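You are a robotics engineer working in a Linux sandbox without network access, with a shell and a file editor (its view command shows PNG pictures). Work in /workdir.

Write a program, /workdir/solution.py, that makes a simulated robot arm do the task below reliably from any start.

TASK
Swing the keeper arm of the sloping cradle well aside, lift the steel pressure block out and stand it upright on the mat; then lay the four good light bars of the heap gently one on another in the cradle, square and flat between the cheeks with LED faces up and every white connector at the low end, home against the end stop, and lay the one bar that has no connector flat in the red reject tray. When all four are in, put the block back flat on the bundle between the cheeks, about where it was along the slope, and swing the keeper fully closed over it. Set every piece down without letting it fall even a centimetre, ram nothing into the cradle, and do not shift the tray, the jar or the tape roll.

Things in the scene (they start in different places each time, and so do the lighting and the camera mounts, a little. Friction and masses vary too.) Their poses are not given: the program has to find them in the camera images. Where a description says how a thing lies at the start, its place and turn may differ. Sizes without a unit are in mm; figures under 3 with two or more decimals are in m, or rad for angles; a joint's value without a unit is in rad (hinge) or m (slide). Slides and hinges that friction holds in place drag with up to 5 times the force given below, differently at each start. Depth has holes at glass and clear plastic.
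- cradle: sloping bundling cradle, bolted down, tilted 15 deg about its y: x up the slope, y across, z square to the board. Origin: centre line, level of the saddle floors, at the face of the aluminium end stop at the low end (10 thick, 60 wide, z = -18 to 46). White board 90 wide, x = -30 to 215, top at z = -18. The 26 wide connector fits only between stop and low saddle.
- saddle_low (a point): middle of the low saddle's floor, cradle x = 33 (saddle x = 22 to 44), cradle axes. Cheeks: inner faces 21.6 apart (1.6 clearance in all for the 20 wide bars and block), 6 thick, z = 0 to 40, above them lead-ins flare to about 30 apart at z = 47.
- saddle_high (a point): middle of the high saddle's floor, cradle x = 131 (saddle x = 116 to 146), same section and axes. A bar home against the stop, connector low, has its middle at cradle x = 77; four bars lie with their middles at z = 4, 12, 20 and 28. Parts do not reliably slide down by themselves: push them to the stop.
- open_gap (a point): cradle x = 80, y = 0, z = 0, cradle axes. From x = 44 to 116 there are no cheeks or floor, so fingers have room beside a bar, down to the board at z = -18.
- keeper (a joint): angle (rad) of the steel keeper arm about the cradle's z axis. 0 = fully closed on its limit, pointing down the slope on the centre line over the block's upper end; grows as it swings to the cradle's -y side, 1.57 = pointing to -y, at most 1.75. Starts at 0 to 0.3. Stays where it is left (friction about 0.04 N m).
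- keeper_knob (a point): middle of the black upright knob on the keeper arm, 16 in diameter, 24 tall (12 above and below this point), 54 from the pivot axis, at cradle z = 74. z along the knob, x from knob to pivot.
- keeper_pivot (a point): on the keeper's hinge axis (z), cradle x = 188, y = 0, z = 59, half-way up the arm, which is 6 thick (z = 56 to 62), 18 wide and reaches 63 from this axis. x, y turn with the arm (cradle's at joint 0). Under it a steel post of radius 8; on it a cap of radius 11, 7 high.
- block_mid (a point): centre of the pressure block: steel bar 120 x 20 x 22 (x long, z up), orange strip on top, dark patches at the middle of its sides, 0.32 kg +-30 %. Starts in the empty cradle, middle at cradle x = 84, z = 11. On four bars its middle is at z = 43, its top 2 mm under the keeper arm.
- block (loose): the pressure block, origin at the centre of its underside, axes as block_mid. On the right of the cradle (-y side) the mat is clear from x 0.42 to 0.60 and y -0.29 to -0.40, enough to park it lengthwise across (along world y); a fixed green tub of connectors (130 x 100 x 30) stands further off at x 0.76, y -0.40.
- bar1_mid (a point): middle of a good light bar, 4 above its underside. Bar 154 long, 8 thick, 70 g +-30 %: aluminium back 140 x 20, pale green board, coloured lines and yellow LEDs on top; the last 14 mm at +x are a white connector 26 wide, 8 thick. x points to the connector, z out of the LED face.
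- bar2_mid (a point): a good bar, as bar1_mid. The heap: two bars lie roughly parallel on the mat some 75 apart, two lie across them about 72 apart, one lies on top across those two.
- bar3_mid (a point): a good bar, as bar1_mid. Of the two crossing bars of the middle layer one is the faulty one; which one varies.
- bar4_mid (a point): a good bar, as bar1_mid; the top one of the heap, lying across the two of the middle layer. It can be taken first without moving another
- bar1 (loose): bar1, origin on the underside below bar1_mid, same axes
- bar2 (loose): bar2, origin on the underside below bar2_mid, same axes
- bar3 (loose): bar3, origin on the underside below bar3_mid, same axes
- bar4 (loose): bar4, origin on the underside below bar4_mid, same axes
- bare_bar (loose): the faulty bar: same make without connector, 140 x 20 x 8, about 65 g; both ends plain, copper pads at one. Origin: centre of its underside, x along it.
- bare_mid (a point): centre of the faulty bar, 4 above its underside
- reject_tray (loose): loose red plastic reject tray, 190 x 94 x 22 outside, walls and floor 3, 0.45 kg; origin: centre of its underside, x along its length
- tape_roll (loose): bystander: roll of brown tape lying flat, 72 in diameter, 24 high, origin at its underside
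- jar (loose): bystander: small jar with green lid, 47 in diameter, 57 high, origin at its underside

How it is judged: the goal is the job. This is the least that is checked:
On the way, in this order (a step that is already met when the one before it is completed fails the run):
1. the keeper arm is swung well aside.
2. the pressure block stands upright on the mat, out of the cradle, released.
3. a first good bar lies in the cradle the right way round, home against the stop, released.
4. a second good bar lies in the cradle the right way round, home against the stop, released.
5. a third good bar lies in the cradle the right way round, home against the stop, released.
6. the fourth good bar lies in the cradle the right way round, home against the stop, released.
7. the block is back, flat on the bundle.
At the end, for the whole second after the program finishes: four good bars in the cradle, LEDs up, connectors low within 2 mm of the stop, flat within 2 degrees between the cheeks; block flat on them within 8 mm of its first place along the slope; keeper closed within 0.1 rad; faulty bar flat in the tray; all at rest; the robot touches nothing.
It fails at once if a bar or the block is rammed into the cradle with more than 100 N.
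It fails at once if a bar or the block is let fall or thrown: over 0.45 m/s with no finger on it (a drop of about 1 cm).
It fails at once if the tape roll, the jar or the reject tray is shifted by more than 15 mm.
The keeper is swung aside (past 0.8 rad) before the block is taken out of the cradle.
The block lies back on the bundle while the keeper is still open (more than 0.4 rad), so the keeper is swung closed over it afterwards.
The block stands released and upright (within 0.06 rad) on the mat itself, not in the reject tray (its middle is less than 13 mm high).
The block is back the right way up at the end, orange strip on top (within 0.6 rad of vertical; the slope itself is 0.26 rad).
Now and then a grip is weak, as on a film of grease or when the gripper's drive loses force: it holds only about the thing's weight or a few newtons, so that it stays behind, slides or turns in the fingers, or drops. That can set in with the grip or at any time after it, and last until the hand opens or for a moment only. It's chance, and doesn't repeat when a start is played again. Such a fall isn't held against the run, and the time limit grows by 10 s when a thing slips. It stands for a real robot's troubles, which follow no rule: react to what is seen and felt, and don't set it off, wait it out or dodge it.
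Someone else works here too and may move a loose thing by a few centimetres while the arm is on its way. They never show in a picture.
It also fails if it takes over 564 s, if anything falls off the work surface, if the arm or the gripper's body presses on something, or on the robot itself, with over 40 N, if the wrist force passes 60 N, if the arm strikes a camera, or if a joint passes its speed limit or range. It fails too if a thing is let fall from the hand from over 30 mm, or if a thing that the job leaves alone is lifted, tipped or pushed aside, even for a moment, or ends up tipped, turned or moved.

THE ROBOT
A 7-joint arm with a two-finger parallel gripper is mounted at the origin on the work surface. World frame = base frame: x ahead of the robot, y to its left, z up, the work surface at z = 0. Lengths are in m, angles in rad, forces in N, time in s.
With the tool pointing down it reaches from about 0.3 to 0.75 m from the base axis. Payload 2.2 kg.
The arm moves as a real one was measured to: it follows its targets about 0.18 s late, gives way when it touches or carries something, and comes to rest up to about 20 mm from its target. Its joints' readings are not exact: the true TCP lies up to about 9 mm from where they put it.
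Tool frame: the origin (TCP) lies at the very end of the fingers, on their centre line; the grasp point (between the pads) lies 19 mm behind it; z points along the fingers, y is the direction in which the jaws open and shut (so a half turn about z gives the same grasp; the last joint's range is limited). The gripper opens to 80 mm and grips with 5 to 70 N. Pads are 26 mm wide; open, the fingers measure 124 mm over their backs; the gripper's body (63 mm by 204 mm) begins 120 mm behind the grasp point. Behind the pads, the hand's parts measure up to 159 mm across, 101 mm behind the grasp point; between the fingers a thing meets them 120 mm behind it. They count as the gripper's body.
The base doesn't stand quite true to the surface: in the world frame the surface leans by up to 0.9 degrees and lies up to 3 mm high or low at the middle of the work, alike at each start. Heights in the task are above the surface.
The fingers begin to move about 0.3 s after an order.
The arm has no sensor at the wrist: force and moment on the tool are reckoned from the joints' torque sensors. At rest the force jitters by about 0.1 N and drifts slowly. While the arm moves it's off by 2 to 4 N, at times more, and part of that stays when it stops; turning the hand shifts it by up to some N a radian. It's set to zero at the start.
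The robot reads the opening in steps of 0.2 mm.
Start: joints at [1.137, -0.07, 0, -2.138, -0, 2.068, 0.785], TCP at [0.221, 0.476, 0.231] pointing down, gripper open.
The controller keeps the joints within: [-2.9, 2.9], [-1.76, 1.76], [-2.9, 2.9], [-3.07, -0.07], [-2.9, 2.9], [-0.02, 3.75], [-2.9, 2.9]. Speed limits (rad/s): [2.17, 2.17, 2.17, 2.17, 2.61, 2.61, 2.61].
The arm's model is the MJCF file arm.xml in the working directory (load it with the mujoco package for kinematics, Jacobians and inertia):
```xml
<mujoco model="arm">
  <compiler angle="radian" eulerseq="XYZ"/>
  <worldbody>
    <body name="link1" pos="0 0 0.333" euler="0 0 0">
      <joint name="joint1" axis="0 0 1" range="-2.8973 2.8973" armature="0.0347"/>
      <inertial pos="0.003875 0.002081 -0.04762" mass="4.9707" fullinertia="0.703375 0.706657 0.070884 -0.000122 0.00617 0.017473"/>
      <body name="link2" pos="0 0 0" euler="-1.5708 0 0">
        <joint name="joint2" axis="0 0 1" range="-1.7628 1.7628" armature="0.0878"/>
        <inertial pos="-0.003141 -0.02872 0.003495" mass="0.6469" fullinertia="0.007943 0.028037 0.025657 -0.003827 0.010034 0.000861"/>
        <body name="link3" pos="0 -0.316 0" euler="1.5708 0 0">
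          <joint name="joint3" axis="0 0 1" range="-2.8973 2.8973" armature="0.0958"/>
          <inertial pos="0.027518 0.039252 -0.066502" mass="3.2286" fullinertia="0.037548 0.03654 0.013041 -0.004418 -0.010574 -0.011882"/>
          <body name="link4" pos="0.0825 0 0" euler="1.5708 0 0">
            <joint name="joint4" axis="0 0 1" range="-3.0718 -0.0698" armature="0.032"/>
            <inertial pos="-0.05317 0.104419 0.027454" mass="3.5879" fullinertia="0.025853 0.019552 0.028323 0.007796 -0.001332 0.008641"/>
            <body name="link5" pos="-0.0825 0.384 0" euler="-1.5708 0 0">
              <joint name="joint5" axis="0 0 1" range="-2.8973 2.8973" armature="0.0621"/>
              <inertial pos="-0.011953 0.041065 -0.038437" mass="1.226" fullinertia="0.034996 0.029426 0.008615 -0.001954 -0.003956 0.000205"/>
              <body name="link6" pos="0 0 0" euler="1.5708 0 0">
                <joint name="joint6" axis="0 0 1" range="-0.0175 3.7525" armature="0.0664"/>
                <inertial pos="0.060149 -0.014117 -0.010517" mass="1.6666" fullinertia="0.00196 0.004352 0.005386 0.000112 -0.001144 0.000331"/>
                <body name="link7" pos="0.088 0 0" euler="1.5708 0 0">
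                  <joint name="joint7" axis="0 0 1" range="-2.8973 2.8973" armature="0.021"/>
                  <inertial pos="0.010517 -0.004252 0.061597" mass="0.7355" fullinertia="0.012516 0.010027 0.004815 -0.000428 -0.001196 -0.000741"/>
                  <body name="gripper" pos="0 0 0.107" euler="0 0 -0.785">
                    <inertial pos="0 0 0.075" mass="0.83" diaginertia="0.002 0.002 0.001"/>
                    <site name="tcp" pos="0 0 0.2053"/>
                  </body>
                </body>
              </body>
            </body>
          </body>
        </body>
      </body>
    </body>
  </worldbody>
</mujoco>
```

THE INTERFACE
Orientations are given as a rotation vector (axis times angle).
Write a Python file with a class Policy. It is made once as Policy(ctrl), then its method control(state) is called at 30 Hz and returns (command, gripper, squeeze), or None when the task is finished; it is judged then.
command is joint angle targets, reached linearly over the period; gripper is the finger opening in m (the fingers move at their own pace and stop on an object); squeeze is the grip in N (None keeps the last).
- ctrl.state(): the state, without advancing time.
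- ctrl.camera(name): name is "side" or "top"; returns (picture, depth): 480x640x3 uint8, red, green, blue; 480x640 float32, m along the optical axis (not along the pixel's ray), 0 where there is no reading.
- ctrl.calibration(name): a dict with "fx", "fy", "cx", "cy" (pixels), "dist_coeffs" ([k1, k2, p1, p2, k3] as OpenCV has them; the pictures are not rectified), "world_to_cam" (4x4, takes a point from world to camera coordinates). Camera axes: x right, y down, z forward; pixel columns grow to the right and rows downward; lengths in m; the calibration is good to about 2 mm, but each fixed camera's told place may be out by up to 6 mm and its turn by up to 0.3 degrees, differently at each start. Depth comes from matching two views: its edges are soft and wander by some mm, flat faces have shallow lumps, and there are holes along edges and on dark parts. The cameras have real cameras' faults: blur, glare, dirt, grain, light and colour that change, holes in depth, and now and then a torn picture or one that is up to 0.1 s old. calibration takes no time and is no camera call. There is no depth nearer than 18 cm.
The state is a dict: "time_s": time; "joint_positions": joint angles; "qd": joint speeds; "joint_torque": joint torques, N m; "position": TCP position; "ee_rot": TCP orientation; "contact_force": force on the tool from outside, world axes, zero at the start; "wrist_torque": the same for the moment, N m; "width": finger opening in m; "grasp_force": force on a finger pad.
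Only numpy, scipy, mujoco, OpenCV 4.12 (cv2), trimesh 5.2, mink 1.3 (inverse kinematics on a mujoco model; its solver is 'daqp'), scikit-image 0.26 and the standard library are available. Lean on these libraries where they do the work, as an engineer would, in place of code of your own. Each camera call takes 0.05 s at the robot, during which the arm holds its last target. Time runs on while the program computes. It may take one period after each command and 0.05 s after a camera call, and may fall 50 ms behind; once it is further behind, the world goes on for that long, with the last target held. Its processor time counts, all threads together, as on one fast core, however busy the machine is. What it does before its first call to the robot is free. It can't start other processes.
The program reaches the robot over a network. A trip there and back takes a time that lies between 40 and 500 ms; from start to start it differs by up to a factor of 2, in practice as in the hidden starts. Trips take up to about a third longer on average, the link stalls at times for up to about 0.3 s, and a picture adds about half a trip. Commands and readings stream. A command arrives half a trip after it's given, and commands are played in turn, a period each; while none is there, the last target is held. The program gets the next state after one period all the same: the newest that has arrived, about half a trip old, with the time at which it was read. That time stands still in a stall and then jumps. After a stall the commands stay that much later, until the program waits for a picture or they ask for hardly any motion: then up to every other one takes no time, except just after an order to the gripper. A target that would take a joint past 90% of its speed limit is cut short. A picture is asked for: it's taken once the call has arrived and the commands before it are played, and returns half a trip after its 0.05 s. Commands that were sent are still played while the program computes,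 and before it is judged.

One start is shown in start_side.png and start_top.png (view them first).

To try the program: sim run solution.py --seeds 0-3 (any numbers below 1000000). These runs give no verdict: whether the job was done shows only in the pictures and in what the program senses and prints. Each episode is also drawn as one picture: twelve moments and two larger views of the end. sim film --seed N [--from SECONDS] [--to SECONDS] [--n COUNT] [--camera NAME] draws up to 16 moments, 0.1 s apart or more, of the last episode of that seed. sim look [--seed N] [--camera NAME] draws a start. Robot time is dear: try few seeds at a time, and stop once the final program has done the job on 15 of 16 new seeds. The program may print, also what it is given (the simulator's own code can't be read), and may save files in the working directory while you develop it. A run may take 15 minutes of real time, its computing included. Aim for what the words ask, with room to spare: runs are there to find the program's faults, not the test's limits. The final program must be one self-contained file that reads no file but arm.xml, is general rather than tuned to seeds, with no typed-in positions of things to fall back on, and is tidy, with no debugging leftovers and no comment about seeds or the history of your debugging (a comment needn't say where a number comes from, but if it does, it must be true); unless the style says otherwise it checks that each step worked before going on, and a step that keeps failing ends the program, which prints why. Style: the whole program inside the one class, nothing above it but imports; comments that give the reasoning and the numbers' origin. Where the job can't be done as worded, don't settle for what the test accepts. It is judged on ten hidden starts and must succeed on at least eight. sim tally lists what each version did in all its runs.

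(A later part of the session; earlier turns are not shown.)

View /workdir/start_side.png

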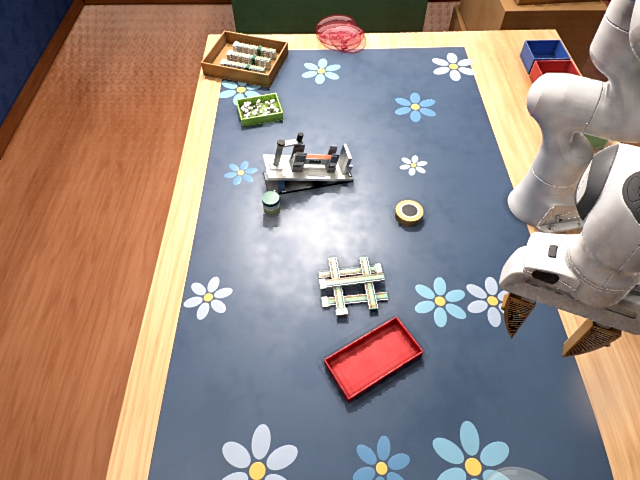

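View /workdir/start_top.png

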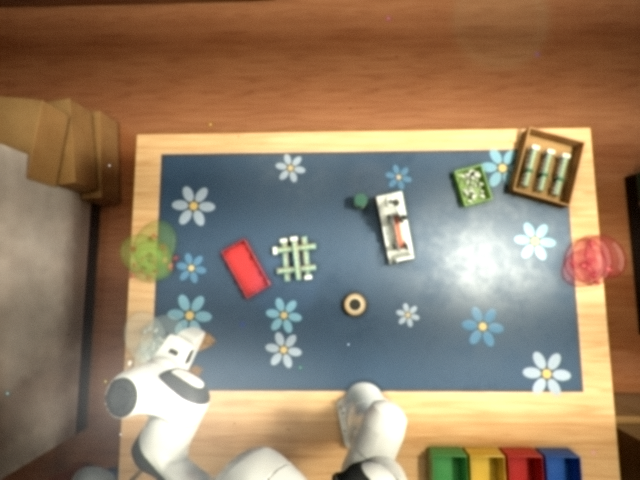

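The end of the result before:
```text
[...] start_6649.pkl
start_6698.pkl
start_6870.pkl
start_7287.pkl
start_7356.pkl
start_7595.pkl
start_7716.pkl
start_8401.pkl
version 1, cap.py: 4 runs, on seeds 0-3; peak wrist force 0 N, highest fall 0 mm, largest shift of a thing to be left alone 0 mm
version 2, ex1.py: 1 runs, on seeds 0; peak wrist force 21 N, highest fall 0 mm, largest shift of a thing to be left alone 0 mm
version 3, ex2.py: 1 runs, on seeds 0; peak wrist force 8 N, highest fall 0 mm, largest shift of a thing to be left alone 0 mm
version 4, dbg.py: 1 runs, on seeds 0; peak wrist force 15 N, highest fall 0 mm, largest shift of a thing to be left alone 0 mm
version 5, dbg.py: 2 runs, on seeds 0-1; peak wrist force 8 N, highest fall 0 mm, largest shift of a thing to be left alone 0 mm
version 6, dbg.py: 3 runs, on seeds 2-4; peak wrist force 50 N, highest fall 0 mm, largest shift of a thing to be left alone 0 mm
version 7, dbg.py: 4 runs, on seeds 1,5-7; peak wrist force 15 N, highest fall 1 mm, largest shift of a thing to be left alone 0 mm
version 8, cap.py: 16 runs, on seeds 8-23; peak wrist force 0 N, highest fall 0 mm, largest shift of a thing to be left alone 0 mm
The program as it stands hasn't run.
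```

```bash
cd /workdir && sed -n 298,362p dev/src.py; echo ......; sed -n 618,860p dev/src.py
```

```bash
cd /workdir && sed -n 860,1300p dev/src.py
```

```text
            if not tries_left or (fit.support > 0.6 and fit.end_support > 0.3 and np.linalg.norm(fit.x[:2]) < 0.008):
                break
            yield from self.survey()
        yield from self.lower_onto(floor, 0.005)
        yield from self.release()

    # ------------------------------------------------------------------ picking and placing

    def bar(self, pose, good, in_cradle=False):
        """Origin in the middle of the underside, connector at +x; `shape` lists the corners of convex parts."""
        shape = ([self.lattice((-77, 63), (-10, 10), (0, 8)), self.lattice((63, 77), (-13, 13), (0, 8))] if good
                 else [self.lattice((-70, 70), (-10, 10), (0, 8))])
        # The tips stay 1 mm above the underside, so that they miss the bar beneath in the cradle.
        return SimpleNamespace(pose=pose, good=good, in_cradle=in_cradle, shape=shape, image=self.paleness,
                               height=self.LAYER, tip_height=0.001, squeeze=30, weight=0.7, unsure=False)

    def block(self, pose, in_cradle=False):
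        """Steel shows badly against the mat, so the block is seen by its strip, 110 x 14 mm in pictures."""
        return SimpleNamespace(pose=pose, good=False, in_cradle=in_cradle, image=self.orange,
                               shape=[self.lattice((-55, 55), (-7, 7), (22, 22.2))],
                               height=self.BLOCK, tip_height=0.003, squeeze=50, weight=3.1, unsure=False)

    def grasp_yaw(self, start, target):
        """Of the two ways to grasp a piece, the one that strains the wrist least at its start and its target."""
        def strain(T, turn):
            return np.angle(np.exp(1j * (self.heading(T) + turn - self.easy_yaw(T[:3, 3]))))

        turn = min((0, np.pi), key=lambda turn: max(abs(strain(start, turn)), abs(strain(target, turn))))
        return self.easy_yaw(start[:3, 3]) + strain(start, turn)

    def room_for_fingers(self, piece):
        """Where along a piece, and how wide open, the fingers can come down without meeting its neighbours."""
        for along, opening in itertools.product((0, 10, -10, 20, -20), (40, 32)):
            # A finger is a wedge whose back climbs 2 mm for each mm outwards.
            backs = np.vstack([self.lattice(range(along - 12, along + 13, 4), (-y, y), [2 * y - opening])
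                               for y in range(opening // 2 + 2, 48, 4)])
            points = self.apply(piece.pose, backs + (0, 0, piece.tip_height))
            if np.all(self.sample(self.scene.heights.T, self.cells(points)) < points[:, 2] + 0.003):
                return along / 1000, opening / 1000
        return 0.0, 0.032

    def grasp(self, piece, yaw=None):
        """Closes the fingers on a piece's sides, if possible at the middle, where its weight does not turn it."""
        T = piece.pose
        in_slot = piece.in_cradle and abs(self.apply(np.linalg.inv(self.cradle), T[:3, 3])[1]) < 0.006
        along, self.opening = (0.0, 0.04) if in_slot else self.room_for_fingers(piece)
        self.note("room", along, self.opening)  # DEV

        def above(height):
            return self.pose_at(T, (along, 0, height), yaw)

        yield from self.travel(above(0.06), 0.19)
        yield from self.settle(0.0015)
        if not piece.in_cradle:
            self.last_look(piece)
        yield from self.glide((above(piece.height + 0.016), 0.025 if piece.unsure else 0.045),
                              (above(piece.tip_height), 0.025), until=self.touching)
        yield from self.rest()
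        self.note("down", self.apply(np.linalg.inv(T), self.hand()[:3, 3]) * 1000, self.state["grasp_force"])  # DEV
        if self.apply(np.linalg.inv(T), self.hand()[:3, 3])[2] > piece.tip_height + 0.003:
            raise self.Setback("a finger came down on something")
        if self.touching():  # on what the piece lies on: the tips must not drag on it
            self.adopt_pose()
            yield from self.glide((self.backed_off(0.001), 0.01))
        for _ in range(3):
......
        starts = list(itertools.product(np.arange(-0.033, 0.034, 0.003), np.arange(-0.012, 0.009, 0.004),
                                        np.arange(-0.6, 0.61, 0.05)))
        options = []
        for turn in (0, np.pi) if piece.unsure and piece.good else (0,):
            def place(x):
                return hand @ moved(x[0], 0, x[1], x[2]) @ self.frame((0, 0, 0), turn)

            start = self.best_contrast(side, piece.image, piece.shape, place, starts, beside_fingers)
            fit = self.fit_outline(side, piece.image, piece.shape, lambda x: place(start + x), (0.004, 0.003, 0.05),
                                   beside_fingers, 2.5)
            options.append((fit.support + fit.end_support + 2 * connector(fit.pose), fit))
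            self.note("grip2", (start + fit.x) * 1000, fit.support, fit.end_support, connector(fit.pose), fit=fit)  # DEV
        fit = max(options, key=lambda option: option[0])[1]
        if fit.support > 0.5:
            piece.grip, piece.unsure = np.linalg.inv(hand) @ fit.pose, True
        return fit.support > 0.5

    # ------------------------------------------------------------------ feeling

    def force(self):
        return np.mean(self.forces, axis=0)

    def pressed(self, limit):
        """A test for glide(): has the force on the hand changed by `limit` newtons since now?"""
        before = self.force()
        return lambda: np.linalg.norm(self.force() - before) > limit

    def touching(self):
        """Open fingers read no pad force at all until they touch something."""
        return self.state["grasp_force"] > 0.25

    def jaws(self, opening, squeeze=None):
        """Orders the fingers, and waits until they have stopped."""
        self.opening, self.squeeze = opening, squeeze or self.squeeze
        start = self.state["width"]
        yield from self.hold(self.lag + 0.3)
        for k in range(20):
            before = self.state
            yield from self.hold(0.1)
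            width = self.state["width"]
            begun = abs(width - start) > 0.002 or abs(width - opening) < 0.002 or k > 8
            if begun and self.state["time_s"] > before["time_s"] + 0.05 and abs(width - before["width"]) < 3e-4:
                return

    def lean(self, force, seconds):
        """Builds up a steady force at the fingertips."""
        for self.push in np.linspace(self.push, force, round(seconds * self.RATE)):
            yield from self.drive(self.q)

    def sway(self, swing):
        centre = self.pose
        for pose in centre + swing, centre - swing, centre:
            yield from self.glide((pose, 0.03))
            yield from self.hold(0.25, self.slid)
        yield from self.rest()

    def adopt_pose(self):
        """Takes the place where the hand has come to rest as its pose, so that it stores no spring force."""
        self.pose, self.q = self.reached(), np.array(self.state["joint_positions"])
        self.push = np.zeros(3)

    # ------------------------------------------------------------------ moving the arm
    # A hand pose is (x, y, z, tilt about x, tilt about y, yaw); with no tilt the fingers point down.

    @staticmethod
    def tool_frame(pose):
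        T = np.eye(4)
        turn = Rotation.from_rotvec([pose[3], pose[4], 0]) * Rotation.from_euler("ZX", [pose[5], np.pi])
        T[:3, :3], T[:3, 3] = turn.as_matrix(), pose[:3]
        return T

    def pose_at(self, T, offset=(0, 0, 0), yaw=None):
        """Hand pose at `offset` in the frame T, fingers along its -z, pads along its x.

        Of the turns that give this grasp, the one nearest to `yaw` is taken, or else the easiest for the wrist.
        """
        axis = np.cross((0, 0, 1), T[:3, 2])
        tilt = axis * np.arccos(np.clip(T[2, 2], -1, 1)) / max(np.linalg.norm(axis), 1e-9)
        own = self.heading(Rotation.from_rotvec(-tilt).as_matrix() @ T[:3, :3])
        near = self.easy_yaw(T[:3, 3]) if yaw is None else yaw
        return np.r_[self.apply(T, offset), tilt[:2], own + np.pi * round((near - own) / np.pi)]

    @staticmethod
    def easy_yaw(xyz):
        """The yaw that puts the last joint in the middle of its range; the gripper is mounted at 0.785 rad."""
        return np.arctan2(xyz[1], xyz[0]) + 0.785

    def tcp(self, q=None):
        """The tool's frame at the joint angles q (by default the last reading)."""
        self.data.qpos[:] = self.state["joint_positions"] if q is None else q
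        mujoco.mj_kinematics(self.model, self.data)
        T = np.eye(4)
        T[:3, :3], T[:3, 3] = self.data.site_xmat[0].reshape(3, 3), self.data.site_xpos[0]
        return T

    def hand(self):
        return self.tcp() @ self.FLIP

    def reached(self):
        return self.pose_at(self.hand(), yaw=self.pose[5])

    def backed_off(self, distance, pose=None):
        pose = self.pose if pose is None else pose
        return pose - np.r_[self.tool_frame(pose)[:3, 2] * distance, 0, 0, 0]

    def travel(self, goal, height, via=(), descend_from=None):
        """Up to `height`, across, and down onto `goal`."""
        up = self.backed_off(max(0.0, height - self.pose[2]))
        over = self.backed_off(max(0.0, (descend_from or height) - goal[2]), goal)
        speed = 0.22 if self.held else 0.32
        # Turning the hand shifts the force reading by up to some 10 N, so the guard must allow more.
        if (yield from self.glide((up, speed / 2.5), *[(pose, speed) for pose in (*via, over)], (goal, speed / 2),
                                  until=self.pressed(20))):
            raise self.Setback("the hand ran into something")

    def solve(self, pose):
        self.ik.update(self.q)
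        self.ik_tasks[0].set_target(mink.SE3.from_matrix(self.tool_frame(pose)))
        for _ in range(2):
            step = mink.solve_ik(self.ik, self.ik_tasks, 1.0, "daqp", 1e-5, limits=self.ik_limits)
            self.ik.integrate_inplace(step, 1.0)
        return self.ik.q

    def glide(self, *legs, until=None):
        """Runs through (pose, speed) legs with rounded corners. Stops early, and says so, if `until()` holds."""
        path = [self.pose]
        for pose, speed in legs:
            step = pose - path[-1]
            # At the end of the last joint's range the elbow swings to make up the turn, twice as fast as the hand.
            strained = max(abs(p[5] - self.easy_yaw(p)) for p in (pose, path[-1])) > 2.75
            seconds = max(np.linalg.norm(step[:3]) / speed, np.linalg.norm(step[3:]) / (0.6 if strained else 1.3))
            path += list(np.linspace(path[-1], pose, int(seconds * self.RATE) + 2)[1:])
        fastest = np.linalg.norm(np.diff(path, axis=0) * np.repeat([1, 0.25], 3), axis=1).max() * self.RATE
        ramp = int(np.interp(fastest, (0.02, 0.3), (4, 11)))
        window = np.hanning(2 * ramp + 1)
        path = np.pad(path, ((ramp, ramp), (0, 0)), "edge")
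        trail = [self.q]
        for pose in ndimage.convolve1d(path, window / window.sum(), 0, mode="nearest")[1:]:
            if until and until():
                return True
            self.pose = pose
            q = self.solve(pose)
            periods = int(abs(q - self.q).max() * self.RATE / 1.6) + 1  # rad/s, well under the joints' limits
            for between in np.linspace(self.q, q, periods + 1)[1:]:
                yield from self.drive(between)
            trail.append(self.q)
        last_bit = self.q - trail[max(0, len(trail) - 2 * ramp - 6)]
        self.slid = np.sign(last_bit) * (abs(last_bit) > 0.004)
        return False

    def impedance(self):
        """Stiffness and damping in joint space at the wanted posture, and the Jacobians of flange and fingertips."""
        self.tcp(self.q)
        mujoco.mj_comPos(self.model, self.data)
        flange, tip = np.zeros((6, 7)), np.zeros((3, 7))
        mujoco.mj_jacBody(self.model, self.data, flange[:3], flange[3:], self.model.body("gripper").id)
        mujoco.mj_jacSite(self.model, self.data, tip, None, 0)
        return (np.diag(self.JOINT_K) + flange.T * self.HAND_K @ flange,
                np.diag(self.JOINT_D) + flange.T * self.HAND_D @ flange, flange, tip)

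    def drive(self, q, way=None):
        """One period: sets the target off q by as much as the soft arm needs to really get to q.

        The link is too slow for feedback, so this is fed forward. `way` says which way each joint is to
        break free of its friction; by default that follows the motion, and at rest friction holds the arm.
        """
        speed = (q - self.q) * self.RATE
        accel = np.clip((speed - self.speed) * self.RATE, -4, 4)
        self.q, self.speed = q, speed
        way = np.clip(speed / 0.002, -1, 1) if way is None else way
        K, D, flange, tip = self.impedance()
        mujoco.mj_makeM(self.model, self.data)
        torque = np.zeros(7)
        mujoco.mj_mulM(self.model, self.data, torque, accel)
        torque += D @ speed + self.friction * way + self.bias
        torque += flange[2] * self.SAG + tip[2] * self.load + tip.T @ self.push
        low, high = self.model.jnt_range.T
        self.command = np.clip(q + np.linalg.solve(K, torque), low + 0.03, high - 0.03)
        yield
        self.forces = self.forces[1:] + [self.state["contact_force"]]
        if self.held and self.state["width"] < 0.006:
            self.held, self.load = None, 0.0
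            raise self.Setback("the piece slipped out of the fingers")

    def hold(self, seconds, way=None):
        for _ in range(round(seconds * self.RATE)):
            yield from self.drive(self.q, way)

    def rest(self):
        """Waits until the last command has been played, and the readings show the arm still."""
        yield from self.hold(self.lag)
        for _ in range(10):
            before = self.state
            yield from self.hold(0.1)
            if (self.state["time_s"] > before["time_s"] + 0.05  # a stalled link repeats its last reading
                    and abs(self.state["joint_positions"] - before["joint_positions"]).max() < 5e-4):
                return

    def settle(self, within, tries=4):
        """In free air: nudges the hand onto its pose, and learns from each miss what the joints need."""
        for _ in range(tries):
            yield from self.rest()
            miss, off = self.q - self.state["joint_positions"], self.reached() - self.pose
            if np.linalg.norm(off[:3]) > 0.015:
                raise self.Setback("something keeps the hand from its place")
            if self.load > 1:  # the block's weight is not known well, and is no lesson for the empty arm
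                self.load = np.clip(self.load - 700 * off[2], 2, 4.3)
            else:
                # The torque that a sliding joint lacked is put down half to its friction and half to a bias.
                lacked = 0.45 * np.clip(self.impedance()[0] @ miss, -0.8, 0.8) * abs(self.slid)
                self.bias = np.clip(self.bias + lacked, -1.5, 1.5)
                self.friction = np.clip(self.friction + lacked * self.slid, 0.5 * self.FRICTION, 1.5 * self.FRICTION)
            self.slid = np.zeros(7)
            if np.linalg.norm(off[:3]) < within and np.linalg.norm(off[3:]) < within * 10:
                return
            self.slid = np.sign(miss) * (abs(miss) > 3e-4)
            yield from self.hold(0.45, self.slid)
        yield from self.rest()

    # ------------------------------------------------------------------ finding things

    def survey(self):
        """Draws the hand back towards the base, out of both cameras' way, and looks at everything."""
        y = np.clip(self.pose[1], -0.05, 0.08)
        easy = self.easy_yaw((0.3, y))
        yield from self.travel(np.array([0.3, y, 0.2, 0, 0, np.clip(self.pose[5], easy - 1.5, easy + 1.5)]), 0.19)
        self.set_scene(self.shoot("side", 2), self.shoot("top", 2))

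    def set_scene(self, side, top):
        self.scene = SimpleNamespace(side=side, top=top, heights=self.height_map(side, top)[0],
                                     from_above=self.height_map(top)[0], faces=None, tray=None)

    def free_spot(self, near, room, avoid=()):
        """The spot nearest to `near` that has `room` of bare mat around it, is in easy reach and can be seen."""
        centres = self.cell_centres()
        heights = cv2.blur(self.scene.from_above, (5, 5))
        to_any, to_tall = (cv2.distanceTransform((heights < h).astype(np.uint8), cv2.DIST_L2, 3) * self.GRID[2]
                           for h in (0.006, 0.11))
        # The gripper's body reaches 102 mm out, and is lower than the keeper when the fingers are on the mat.
        ok = (to_any > room) & (to_tall > 0.125)
        radius = np.linalg.norm(centres, axis=2)
        ok &= (radius > 0.38) & (radius < 0.72) & (centres[..., 0] > 0.33) & (abs(centres[..., 1]) < 0.42)
        for spot, distance in avoid:
```

```text
        for spot, distance in avoid:
            ok &= np.linalg.norm(centres - spot, axis=2) > distance
        spots = centres[::4, ::4][ok[::4, ::4]]
        screens = cv2.dilate(heights, np.ones((31, 31)))
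        for rise in np.arange(0.02, 0.17, 0.01):
            sight = self.cams["side"].pose[:3, 3] - spots
            spots = spots[self.sample(screens.T, self.cells(spots + sight * rise / sight[:, 2:])) < rise]
        if not len(spots):
            raise self.Setback("there is no free spot on the mat")
        return spots[np.argmin(np.linalg.norm(spots[:, :2] - near[:2], axis=1))]

    def backdrop(self):
        """The patch of mat (middle, radius) behind a piece shown over the cradle; it is best kept empty."""
        shown, eye = self.apply(self.cradle, (0.08, 0, 0.1)), self.cams["side"].pose[:3, 3]
        return shown + (shown - eye) * shown[2] / (eye[2] - shown[2]), 0.14

    def blobs(self, mask):
        """Smallest rectangles round the patches of a mask on the grid: centre, length, width, heading."""
        labels, _ = ndimage.label(mask)
        centres = self.cell_centres()[..., :2].astype(np.float32)
        for k in 1 + np.flatnonzero(np.bincount(labels.ravel())[1:] > 100):
            centre, (a, b), angle = cv2.minAreaRect(centres[labels == k] * 1000)
            yield np.array(centre) / 1000, max(a, b) / 1000, min(a, b) / 1000, np.radians(angle + 90 * (b > a))

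    def find_cradle(self):
        side, top, heights = self.scene.side, self.scene.top, self.scene.from_above
        # The board is 245 x 90 mm; all but its lowest end is higher than tray, tape and heap.
        raised = ndimage.binary_opening(ndimage.binary_closing(heights > 0.028, iterations=3), iterations=7)
        found = [b for b in self.blobs(raised) if 0.16 < b[1] < 0.28 and 0.075 < b[2] < 0.115]
        if not found:
            raise self.Setback("the cradle is not to be seen")
        centre, _, _, yaw = min(found, key=lambda b: abs(b[2] - 0.09))

        # Points on the cradle's top (mm): the board's rims, the block, the stop, the cheeks; and the mat round it.
        relief = np.vstack([self.lattice(range(0, 205, 8), (-35, 35), (-18,)), self.lattice((204,), (-20, 0, 20), (-18,)),
                            self.lattice(range(52, 110, 6), (0,), (22,)), self.lattice((-5,), range(-20, 21, 5), (40,)),
                            self.lattice((10,), range(-24, 25, 6), (-15,)), self.lattice((164,), (16, 22, 28), (-18,))])
        around = np.vstack([self.lattice(range(10, 215, 12), (-54, 54), (-18,)), self.lattice((224,), range(-36, 37, 6), (-18,))])

        def mismatch(T):
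            on, off = self.apply(T, relief), self.apply(T, around)
            rise = self.sample(heights.T, self.cells(on)) - on[:, 2]
            return (np.minimum(abs(rise - np.median(rise)), 0.012).sum()
                    + np.minimum(abs(self.sample(heights.T, self.cells(off))), 0.012).sum()), np.median(rise)

        T = min((self.frame((*centre, 0), yaw + turn, self.SLOPE) @ self.frame((-along, across, 0))
                 for turn in np.add.outer((0, np.pi), (-0.04, 0, 0.04)).ravel()
                 for along in np.arange(0.08, 0.125, 0.003) for across in (-0.004, 0, 0.004)),
                key=lambda T: mismatch(T)[0])
        T[2, 3] += mismatch(T)[1]
        self.note("rough", T.copy())  # DEV

        board = [self.lattice((-122.5, 122.5), (-45, 45), (-26, -18))]  # its thickness is as judged from pictures
        middle = self.frame((0.0925, 0, 0))
        # From the side the saddles and the stop cover the board's far edge, but for its upper end.
        for view, keep in (top, None), (side, lambda p: (p[:, 1] > 0.025) | (p[:, 0] > 0.0575)):
            # Height from the bare strip of board beside the saddles, place and turn from the board's outline.
            rises = []
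            for cloud in self.cloud(side), self.cloud(top):
                p = self.apply(np.linalg.inv(T), cloud) + (0, 0, 0.018)
                rises.append(np.median(p[(abs(p - (0.11, 0.033, 0)) < (0.09, 0.005, 0.012)).all(1), 2]))
            T[2, 3] += np.mean(rises) / np.cos(self.SLOPE)
            fit = self.fit_lying(view, self.paleness, board, T @ middle, 2.5, keep)
            self.note("board", fit.support, fit.end_support, fit.pose @ np.linalg.inv(middle), fit=fit)  # DEV
            if fit.support > 0.8:
                T = fit.pose @ np.linalg.inv(middle)
        return T

    def knob_place(self, angle):
        """The keeper's knob in the cradle's frame, at the given opening angle."""
        return self.frame((0.188, 0, 0.074), angle) @ self.frame((-0.054, 0, 0))

    def find_keeper(self):
        """The keeper's opening angle: where on its arc the side picture shows the black knob."""
        def darkness(view):
            return -view.rgb.max(2)

        def place(x):
            return self.cradle @ self.knob_place(x[0])

        side, angles = self.scene.side, np.arange(-0.1, 1.85, 0.02)
        inside = self.lattice((-4, 0, 4), (-4, 0, 4), (-6, -2, 2, 6, 10))
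        start = min(angles, key=lambda a: self.colours(side, self.apply(place([a]), inside)).max(1).mean())
        rim = np.arange(8) * np.pi / 4
        knob = [np.vstack([self.lattice([8 * np.cos(a)], [8 * np.sin(a)], (-12, 12)) for a in rim])]
        fit = self.fit_outline(side, darkness, knob, lambda x: place(start + x), (0.15,), reach=2.0)
        self.note("keeper", start, start + fit.x[0], fit.support, fit=fit)  # DEV
        return start + fit.x[0]

    def find_tray(self):
        if self.scene.tray is not None:
            return self.scene.tray
        floor = self.cell_centres() + (0, 0, 0.011)  # at half the tray's height
        # Glare can wash the red out in one camera, but hardly in both.
        for view in self.scene.top, self.scene.side:
            rgb = self.colours(view, floor.reshape(-1, 3)).reshape(floor.shape)
            red = ndimage.binary_opening(rgb[..., 0] > 1.25 * rgb[..., 1:].max(2), iterations=3)
            for centre, length, width, yaw in self.blobs(red):
                if 0.17 < length < 0.22 and 0.075 < width < 0.125:
                    rough = self.frame((*centre, 0), yaw)
                    fit = self.fit_tray(self.scene.side, rough)
                    self.note("findtray", fit.pose[:3, 3], fit.support, fit=fit)  # DEV
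                    self.scene.tray = fit.pose if fit.support > 0.5 else rough
                    return self.scene.tray
        raise self.Setback("the tray is not to be seen")

    def fit_tray(self, side, T):
        return self.fit_lying(side, self.redness, [self.lattice((-95, 95), (-47, 47), (0, 22))], T, reach=4)

    def lies_in_tray(self, face):
        """Is this the top face of a bar that lies flat on the tray's floor, 3 mm above the mat?"""
        ends = self.apply(np.linalg.inv(self.find_tray()) @ face, self.lattice((-45, 45), (0,), (0,)))
        return np.all(abs(ends) < (0.092, 0.036, 0.0155))

    def bare_bar_is_rejected(self):
        return any(self.lies_in_tray(face) for face, (red, green, _) in self.faces() if green > 0.8 * red)

    def ridges(self, heights, allowed):
        """Frames on the strips, about a bar wide and long, that stand above both their sides; the clearest first."""
        cell, centres = self.GRID[2], self.cell_centres()
        size = int(np.hypot(*heights.shape))
        best, best_yaw = np.zeros_like(heights), np.zeros_like(heights)
        for degrees in range(0, 180, 4):
            turn = cv2.getRotationMatrix2D((heights.shape[1] / 2, heights.shape[0] / 2), degrees, 1)
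            turn[:, 2] += (size - np.array(heights.shape[::-1])) / 2
            strip = cv2.blur(cv2.warpAffine(heights, turn, (size, size)), (5, 5))
            left, right = (np.roll(strip, round(side / cell), 1) for side in (-0.019, 0.019))
            # A step has one high side, so it is no ridge. Clipping keeps a short tall thing from passing for one.
            rise = np.minimum(strip - (left + right) / 2, strip - np.maximum(left, right) + 0.004)
            score = 0.8 * np.clip(rise, -0.006, 0.006) + 0.2 * np.clip(rise, 0, 0.012)
            score = cv2.warpAffine(cv2.blur(score, (1, round(0.138 / cell))), turn, heights.shape[::-1],
                                   flags=cv2.WARP_INVERSE_MAP | cv2.INTER_LINEAR)
            best_yaw[score > best] = -np.radians(degrees)
            best = np.maximum(best, score)
        best *= allowed
        found = []
        while len(found) < 24 and best.max() > 0.0028:
            at = np.unravel_index(best.argmax(), best.shape)
            found.append(self.frame(centres[at], best_yaw[at]))
            local = self.apply(np.linalg.inv(found[-1]), centres)
            alike = abs(np.sin(best_yaw - best_yaw[at])) < 0.45
            best[alike & (abs(local[..., 0]) < 0.12) & (abs(local[..., 1]) < 0.016)] = 0
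        return found

    def top_face(self, heights, T, half_length):
        """Lifts and tilts a ridge's frame onto its top face. Also tells how far anything on it stands out."""
        along = np.arange(-half_length, half_length + 1, 4)
        points = self.apply(self.frame(T[:3, 3], self.heading(T)), self.lattice(along, (-3, 0, 3), (0,)))
        profile = self.sample(heights.T, self.cells(points)).reshape(-1, 3).mean(1)
        fit = least_squares(lambda x: profile - x[0] * along / 1000 - x[1], (0, np.median(profile)),
                            loss="soft_l1", f_scale=0.001)
        return (self.frame((*T[:2, 3], fit.x[1]), self.heading(T), np.arctan(fit.x[0])),
                ndimage.uniform_filter1d(fit.fun, 3).max())

    def on_cradle(self, margin):
        """The cells within `margin` of the cradle's board."""
        local = self.apply(np.linalg.inv(self.frame(self.cradle[:3, 3], self.heading(self.cradle))), self.cell_centres())
        return (abs(local[..., 0] - 0.094) < 0.119 + margin) & (abs(local[..., 1]) < 0.045 + margin)

    def faces(self):
        """Top faces of the bar-like things in reach beside the cradle on which nothing lies, with their colours."""
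        if self.scene.faces is None:
            self.scene.faces = []
            centres = self.cell_centres()
            tub = np.linalg.norm(centres - (0.76, -0.4, 0), axis=2) < 0.095  # its green walls look like bars
            allowed = (np.linalg.norm(centres, axis=2) < 0.82) & ~tub & ~self.on_cradle(0.008)
            for ridge in self.ridges(self.scene.heights, allowed):
                face, lump = self.top_face(self.scene.heights, ridge, 48)
                middle_line = self.apply(face, self.lattice(range(-40, 41, 4), (0,), (0,)))
                colour = np.median(self.colours(self.scene.top, middle_line), 0)
                self.note("face", face[:3, 3], face[2, 0], lump, colour)  # DEV
                if lump < 0.0045:
                    self.scene.faces.append((face, colour))
        return sorted(self.scene.faces, key=lambda f: -f[0][2, 3])

    def find_bar(self, good, bare):
        """The highest free bar of the kinds wanted that has its green face up."""
        for face, (red, green, blue) in self.faces():
            if green > max(red, blue) * 1.02 and not self.lies_in_tray(face):
                bar = self.read_bar(face)
                if bar and (good if bar.good else bare):
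                    return bar
        return None

    def read_bar(self, face):
        """Tells which kind of bar a ridge is and which way it points, and fits it; None if it is no bar."""
        height = face[2, 3] + 0.001  # soft depth edges take about this much off a narrow strip
        if abs(face[2, 0]) < 0.045 and height < 0.028:  # lying level, on the mat or on one or two bars
            face = self.frame((*face[:2, 3], self.LAYER * max(1, round(height / self.LAYER))), self.heading(face))
        T = self.fit_line(self.bar(face @ self.frame((0, 0, -self.LAYER)), False))
        options = []
        for bar in self.bar(T, False), self.bar(T, True), self.bar(T @ self.frame((0, 0, 0), np.pi), True):
            fit = self.fit_ends(bar)
            bar.pose = fit.pose
            # In pictures a connector is 25 to 55 % bluer than the board, and a plain end about as blue as it.
            front, back = (np.mean([self.blueness(view, fit.pose, x) for view in (self.scene.side, self.scene.top)])
                           for x in ((70, -70) if bar.good else (63, -63)))
            wrong = (max(0, 0.3 - front) if bar.good else abs(front)) + abs(back)
            options.append((2 * fit.support + fit.end_support - 3 * min(wrong, 0.4), fit, bar))
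        score, fit, bar = max(options, key=lambda option: option[0])
        self.note("bar", bar.good, bar.pose[:3, 3], self.heading(bar.pose), height, np.array([o[0] for o in options]), fit.support, fit=fit)  # DEV
        return bar if score > 0.9 and fit.support > 0.5 else None

    def blueness(self, view, T, x):
        """How much bluer a bar's top is at x (mm) than along its board, as a share."""
        patch = self.colours(view, self.apply(T, self.lattice((x - 2, x, x + 2), (-5, 0, 5), (8,))))
        board = self.colours(view, self.apply(T, self.lattice(range(-50, 50, 4), (-3, 3), (8,))))
        return patch[:, 2].mean() / np.median(board[:, 2]) - 1

    def find_block(self):
        """The block, if it stands upright on the mat."""
        for face, (red, green, _) in self.faces():
            if red > 1.1 * green and 0.016 < face[2, 3] < 0.027 and abs(face[2, 0]) < 0.06:
                block = self.block(self.frame((*face[:2, 3], 0), self.heading(face)))
                block.pose = self.fit_line(block)
                fit = self.fit_ends(block)
                self.note("block", fit.pose[:3, 3], face[:3, 3], fit.support, fit=fit)  # DEV
                if fit.support > 0.5:
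                    block.pose = fit.pose
                    return block
        return None

    def slot_top(self, x=0.08, half_length=0.026):
        """Height, in the cradle's frame, of the top of what lies in the open gap; by the top camera's depth."""
        p = self.apply(np.linalg.inv(self.cradle), self.cloud(self.scene.top))
        p = p[(abs(p[:, 0] - x) < half_length) & (p[:, 2] < 0.09)]
        # Depth edges wander, so the crest is sought a little to either side.
        strips = [p[abs(p[:, 1] - y) < 0.0055, 2] for y in np.arange(-0.008, 0.0081, 0.001)]
        top = max((np.median(strip) for strip in strips if len(strip)), default=np.inf) - self.depth_error
        self.note("slot_top", x, top * 1000)  # DEV
        return top

    def slot_holds(self, height):
        """Is the slot filled up to `height`? A piece that hangs on a lead-in or the stop is 8 mm or more higher.

        Two pictures tell it to about 1.3 mm; in doubt, more are taken.
        """
        if 0.003 < abs(self.slot_top() - height) < 0.006:
            self.set_scene(self.scene.side, self.shoot("top", 4))
        return abs(self.slot_top() - height) < 0.004

    def block_on_bundle(self):
        if not self.slot_holds(4 * self.LAYER + self.BLOCK):
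            return None
        block = self.block(self.slot @ self.frame((self.block_x, 0, 4 * self.LAYER)), in_cradle=True)
        fit = self.fit_ends(block)
        along = self.apply(np.linalg.inv(self.slot), fit.pose[:3, 3])[0]
        self.note("onbundle", along, self.block_x, fit.support, fit=fit)  # DEV
        block.pose = self.slot @ self.frame((along, 0, 4 * self.LAYER))
        return block if fit.support > 0.4 else None

    def stray(self, piece, bundle):
        """Finds a piece that has come to lie in or on the cradle, above a bundle of the given height."""
        low, top, high = self.slot_top(0.064, 0.012), self.slot_top(), self.slot_top(0.096, 0.012)
        if bundle + piece.height - 0.004 < min(top, low + 0.006, high + 0.006) and top < 0.047 + piece.height:
            # Between the cheeks, where the fingers fit only in the gap. If it lies flat, its height is known.
            flat = top < bundle + piece.height + 0.004
            height, rise = (bundle + piece.height, 0) if flat else (top, np.clip((high - low) / 0.032, -0.35, 0.35))
            face = self.slot @ self.frame((0.08, 0, height), 0, rise)
        else:
            # Across the cradle: a ridge in what has risen since all was well there. Edges wander by some mm.
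            risen = np.clip(self.scene.from_above - cv2.dilate(self.tidy, np.ones((5, 5))), 0, 0.012)
            ridges = self.ridges(risen * self.on_cradle(0.07), self.on_cradle(0.01))
            if not ridges:
                return None
            face, lump = self.top_face(self.scene.from_above, ridges[0], 40)
            local = np.linalg.inv(self.cradle) @ face
            self.note("stray", local[:3, 3], local[:3, 0], lump)  # DEV
            if lump > 0.008 or abs(face[2, 0]) > 0.6 or local[2, 3] < -0.015:
                return None
            face = face @ self.frame((0, 0, 0.002))  # soft depth edges take about this much off
        piece.pose, piece.in_cradle, piece.unsure = face @ self.frame((0, 0, -piece.height)), True, True
        return piece

    # ------------------------------------------------------------------ fitting shapes to outlines

    @staticmethod
    def paleness(view):
        """The mat is blue, so pale things stand out best in the red channel."""
        return view.rgb[..., 0]

    @staticmethod
    def redness(view):
        return view.rgb[..., 0] - view.rgb[..., 1]

    @staticmethod
    def orange(view):
        return view.rgb[..., 0] - view.rgb[..., 2]

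    def outline(self, cam, parts, T):
        """Points on the silhouette of convex parts (in their own frame), and outward normals in the picture."""
        corners = [self.project(cam, self.apply(T, part)).astype(np.float32) for part in parts]
        hulls = [cv2.convexHull(c, returnPoints=False).ravel() for c in corners]
        points, normals = [], []
        for k, (part, pixels, hull) in enumerate(zip(parts, corners, hulls)):
            for a, b in zip(hull, np.roll(hull, -1)):
                edge = pixels[b] - pixels[a]
                length = np.linalg.norm(edge)
                count, normal = int(length / 1.2), np.array([edge[1], -edge[0]]) / max(length, 1e-6)
                for u in (np.arange(count) + 0.5) / max(count, 1):
                    outside = tuple(map(float, pixels[a] + u * edge + normal))
                    if all(cv2.pointPolygonTest(corners[j][hulls[j]], outside, False) < 0
                           for j in range(len(parts)) if j != k):
                        points.append(part[a] + u * (part[b] - part[a]))
                        normals.append(normal)
        return np.array(points), np.array(normals)

    def best_contrast(self, view, shade, parts, place, candidates, keep):
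        """A coarse search: of the candidate parameters for `place`, those that put the outline on the best edges."""
        image, candidates = shade(view), np.array(list(candidates), float)
        points, normals = self.outline(view.cam, parts, place(np.zeros(candidates.shape[1])))
        points, normals = points[keep(points)], normals[keep(points)]
        placed = np.vstack([self.apply(place(x), points) for x in candidates])
        pixels = self.project(view.cam, placed).reshape(len(candidates), -1, 2)
        fall = self.sample(image, pixels - 1.2 * normals) - self.sample(image, pixels + 1.2 * normals)
        return candidates[np.clip(fall, -40, 80).sum(1).argmax()]

    def fit_outline(self, view, shade, parts, place, spread, keep=None, reach=3.0, may_hide=True):
        """Fits a shape that is brighter than its surroundings in the image `shade(view)`.

        `place(x)` is its pose for the parameters x, which are expected within about `spread` of 0. `keep(points)`
        picks the trustworthy part of the outline, and edges are sought within `reach` pixels of it. The result's
        `support` is the share of the visible outline that lies on an edge, `end_support` the same for its worse end.
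        """
        # Two more parameters take up glare: it stretches a shape (a share of its length) and swells it (pixels).
        image, x, spread = shade(view), np.zeros(len(spread) + 2), np.r_[spread, 0.012, 0.3]
        points, normals = self.outline(view.cam, parts, place(x[:-2]))
        use = ~(may_hide & self.hidden(view, self.apply(place(x[:-2]), points)))
        if keep:
            use &= keep(points)
        if use.sum() < 12:
            return SimpleNamespace(pose=place(x[:-2]), x=x[:-2], support=0.0, end_support=0.0)
        points, normals = points[use], normals[use]

        def pixels(x):
            return self.project(view.cam, self.apply(place(x[:-2]), points * (1 + x[-2], 1, 1))) + x[-1] * normals

        def misses(x):
            return np.sum((pixels(x) - edges) * normals, axis=1)

        for span in (reach, reach * 0.7, 1.5, 1.2):
            steps = np.arange(-span, span + 0.01, 0.1)
            line, step = pixels(x)[:, None] + steps[:, None] * normals[:, None], 0.8 * normals[:, None]
            fall = self.sample(image, line - step) - self.sample(image, line + step)
            best = fall.argmax(1)
            edges, strength = line[np.arange(len(best)), best], fall.max(1)
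            # Faint edges count less, and a best at the end of the search line is no edge.
            weight = np.clip(strength / max(np.percentile(strength, 60), 25), 0, 1) * (abs(steps[best]) < span - 0.15)
            x = least_squares(lambda x: np.r_[weight * misses(x) / 0.5, x / spread], x, x_scale=spread,
                              loss="soft_l1", max_nfev=8).x
        good = (weight > 0.4) & (abs(misses(x)) < 0.8)
        length = abs(np.vstack(parts)[:, 0]).max() - 1e-6
        ends = [good[end].mean() for end in (points[:, 0] > length, points[:, 0] < -length) if end.sum() > 2]
        return SimpleNamespace(pose=place(x[:-2]), x=x[:-2], support=good.mean(),
                               dbg=(pixels(x), good, view.rgb),  # DEV
                               end_support=min(ends, default=1.0))

    def fit_lying(self, view, shade, parts, T, reach=3.0, keep=None):
        """Fits the place and the turn of a thing whose height and tilt are known."""
        def place(x):
            return self.frame(T[:3, 3] + (x[0], x[1], 0), x[2]) @ self.frame(-T[:3, 3]) @ T

        return self.fit_outline(view, shade, parts, place, (0.006, 0.006, 0.08), keep, reach)

    def fit_line(self, piece):
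        """Puts a piece on its line by its long edges alone."""
        return self.fit_lying(self.scene.side, piece.image, piece.shape, piece.pose,
                              keep=lambda points: abs(points[:, 0]) < 0.045).pose

    def fit_ends(self, piece):
        """Fits a piece whose line is known, but whose place along it is not."""
        def place(x):
            return piece.pose @ self.frame((x[0], 0, 0))

        length = abs(np.vstack(piece.shape)[:, 0]).max()
        shift = self.best_contrast(self.scene.side, piece.image, piece.shape, place,
                                   np.arange(-0.026, 0.0261, 0.001)[:, None],
                                   lambda points: abs(points[:, 0]) > length - 0.0145)
        return self.fit_lying(self.scene.side, piece.image, piece.shape, place(shift), reach=2.0)

    # ------------------------------------------------------------------ pictures

    def camera_model(self, name):
        cal = self.ctrl.calibration(name)
        K = np.array([[cal["fx"], 0, cal["cx"]], [0, cal["fy"], cal["cy"]], [0, 0, 1]])
        dist = np.asarray(cal["dist_coeffs"], float)
        pixels = np.mgrid[:640, :480].T.reshape(-1, 1, 2).astype(float)
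        rays = np.dstack([cv2.undistortPoints(pixels, K, dist).reshape(480, 640, 2), np.ones((480, 640))])
        return SimpleNamespace(K=K, dist=dist, rays=rays, pose=np.linalg.inv(cal["world_to_cam"]))

    def shoot(self, name, count=1):
        """Merged pictures of a still scene. Depth lumps differ from picture to picture, so they average out."""
        shots = [self.ctrl.camera(name) for _ in range(count)]
        self.state = self.ctrl.state()
        depths = np.array([depth for _, depth in shots])
        return SimpleNamespace(cam=self.cams[name],
                               rgb=np.median([rgb for rgb, _ in shots], axis=0).astype(np.float32),
                               depth=depths.sum(0) / np.maximum((depths > 0).sum(0), 1))

    def cloud(self, view):
        seen = view.depth > 0
        return self.apply(view.cam.pose, view.cam.rays[seen] * view.depth[seen, None])

    def project(self, cam, points):
        """As cv2.projectPoints for these lenses, which have no tangential terms, but without its costly Jacobian."""
        local = self.apply(np.linalg.inv(cam.pose), points)
        flat = local[:, :2] / local[:, 2:]
        r2 = np.sum(flat ** 2, axis=1, keepdims=True)
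        k1, k2, _, _, k3 = cam.dist
        return flat * (1 + r2 * (k1 + r2 * (k2 + r2 * k3))) * np.diag(cam.K)[:2] + cam.K[:2, 2]

    @staticmethod
    def sample(image, pixels):
        return ndimage.map_coordinates(image, [pixels[..., 1], pixels[..., 0]], order=1, mode="nearest")

    def colours(self, view, points):
        pixels = self.project(view.cam, points)
        return np.stack([self.sample(view.rgb[..., c], pixels) for c in range(3)], axis=-1)

    def hidden(self, view, points):
        """Which points have something well in front of them in the picture, or within two pixels of them."""
        nearest = cv2.erode(np.where(view.depth > 0, view.depth, 9).astype(np.float32), np.ones((5, 5)))
        distance = self.apply(np.linalg.inv(view.cam.pose), points)[:, 2]
        return self.sample(nearest, self.project(view.cam, points)) < distance - 0.035

    def cells(self, points):
        x0, y0, cell = self.GRID[:3]
        return (np.asarray(points)[..., :2] - (x0, y0)) / cell

    def cell_centres(self):
        x0, y0, cell, rows, columns = self.GRID
        return np.dstack([*(np.mgrid[:rows, :columns] * cell + [[[x0]], [[y0]]]), np.zeros((rows, columns))])

    def height_map(self, *views):
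        """Heights over the mat, and where they are known. What is higher than the keeper is the arm."""
        points = np.vstack([self.cloud(view) for view in views])
        points = points[(points[:, 2] > -0.02) & (points[:, 2] < 0.17)]
        shape = self.GRID[3:]
        count, total = (ndimage.gaussian_filter(np.histogram2d(*self.cells(points).T, shape,
                                                               [(-0.5, n - 0.5) for n in shape], weights=w)[0], 1.1)
                        for w in (None, points[:, 2]))
```

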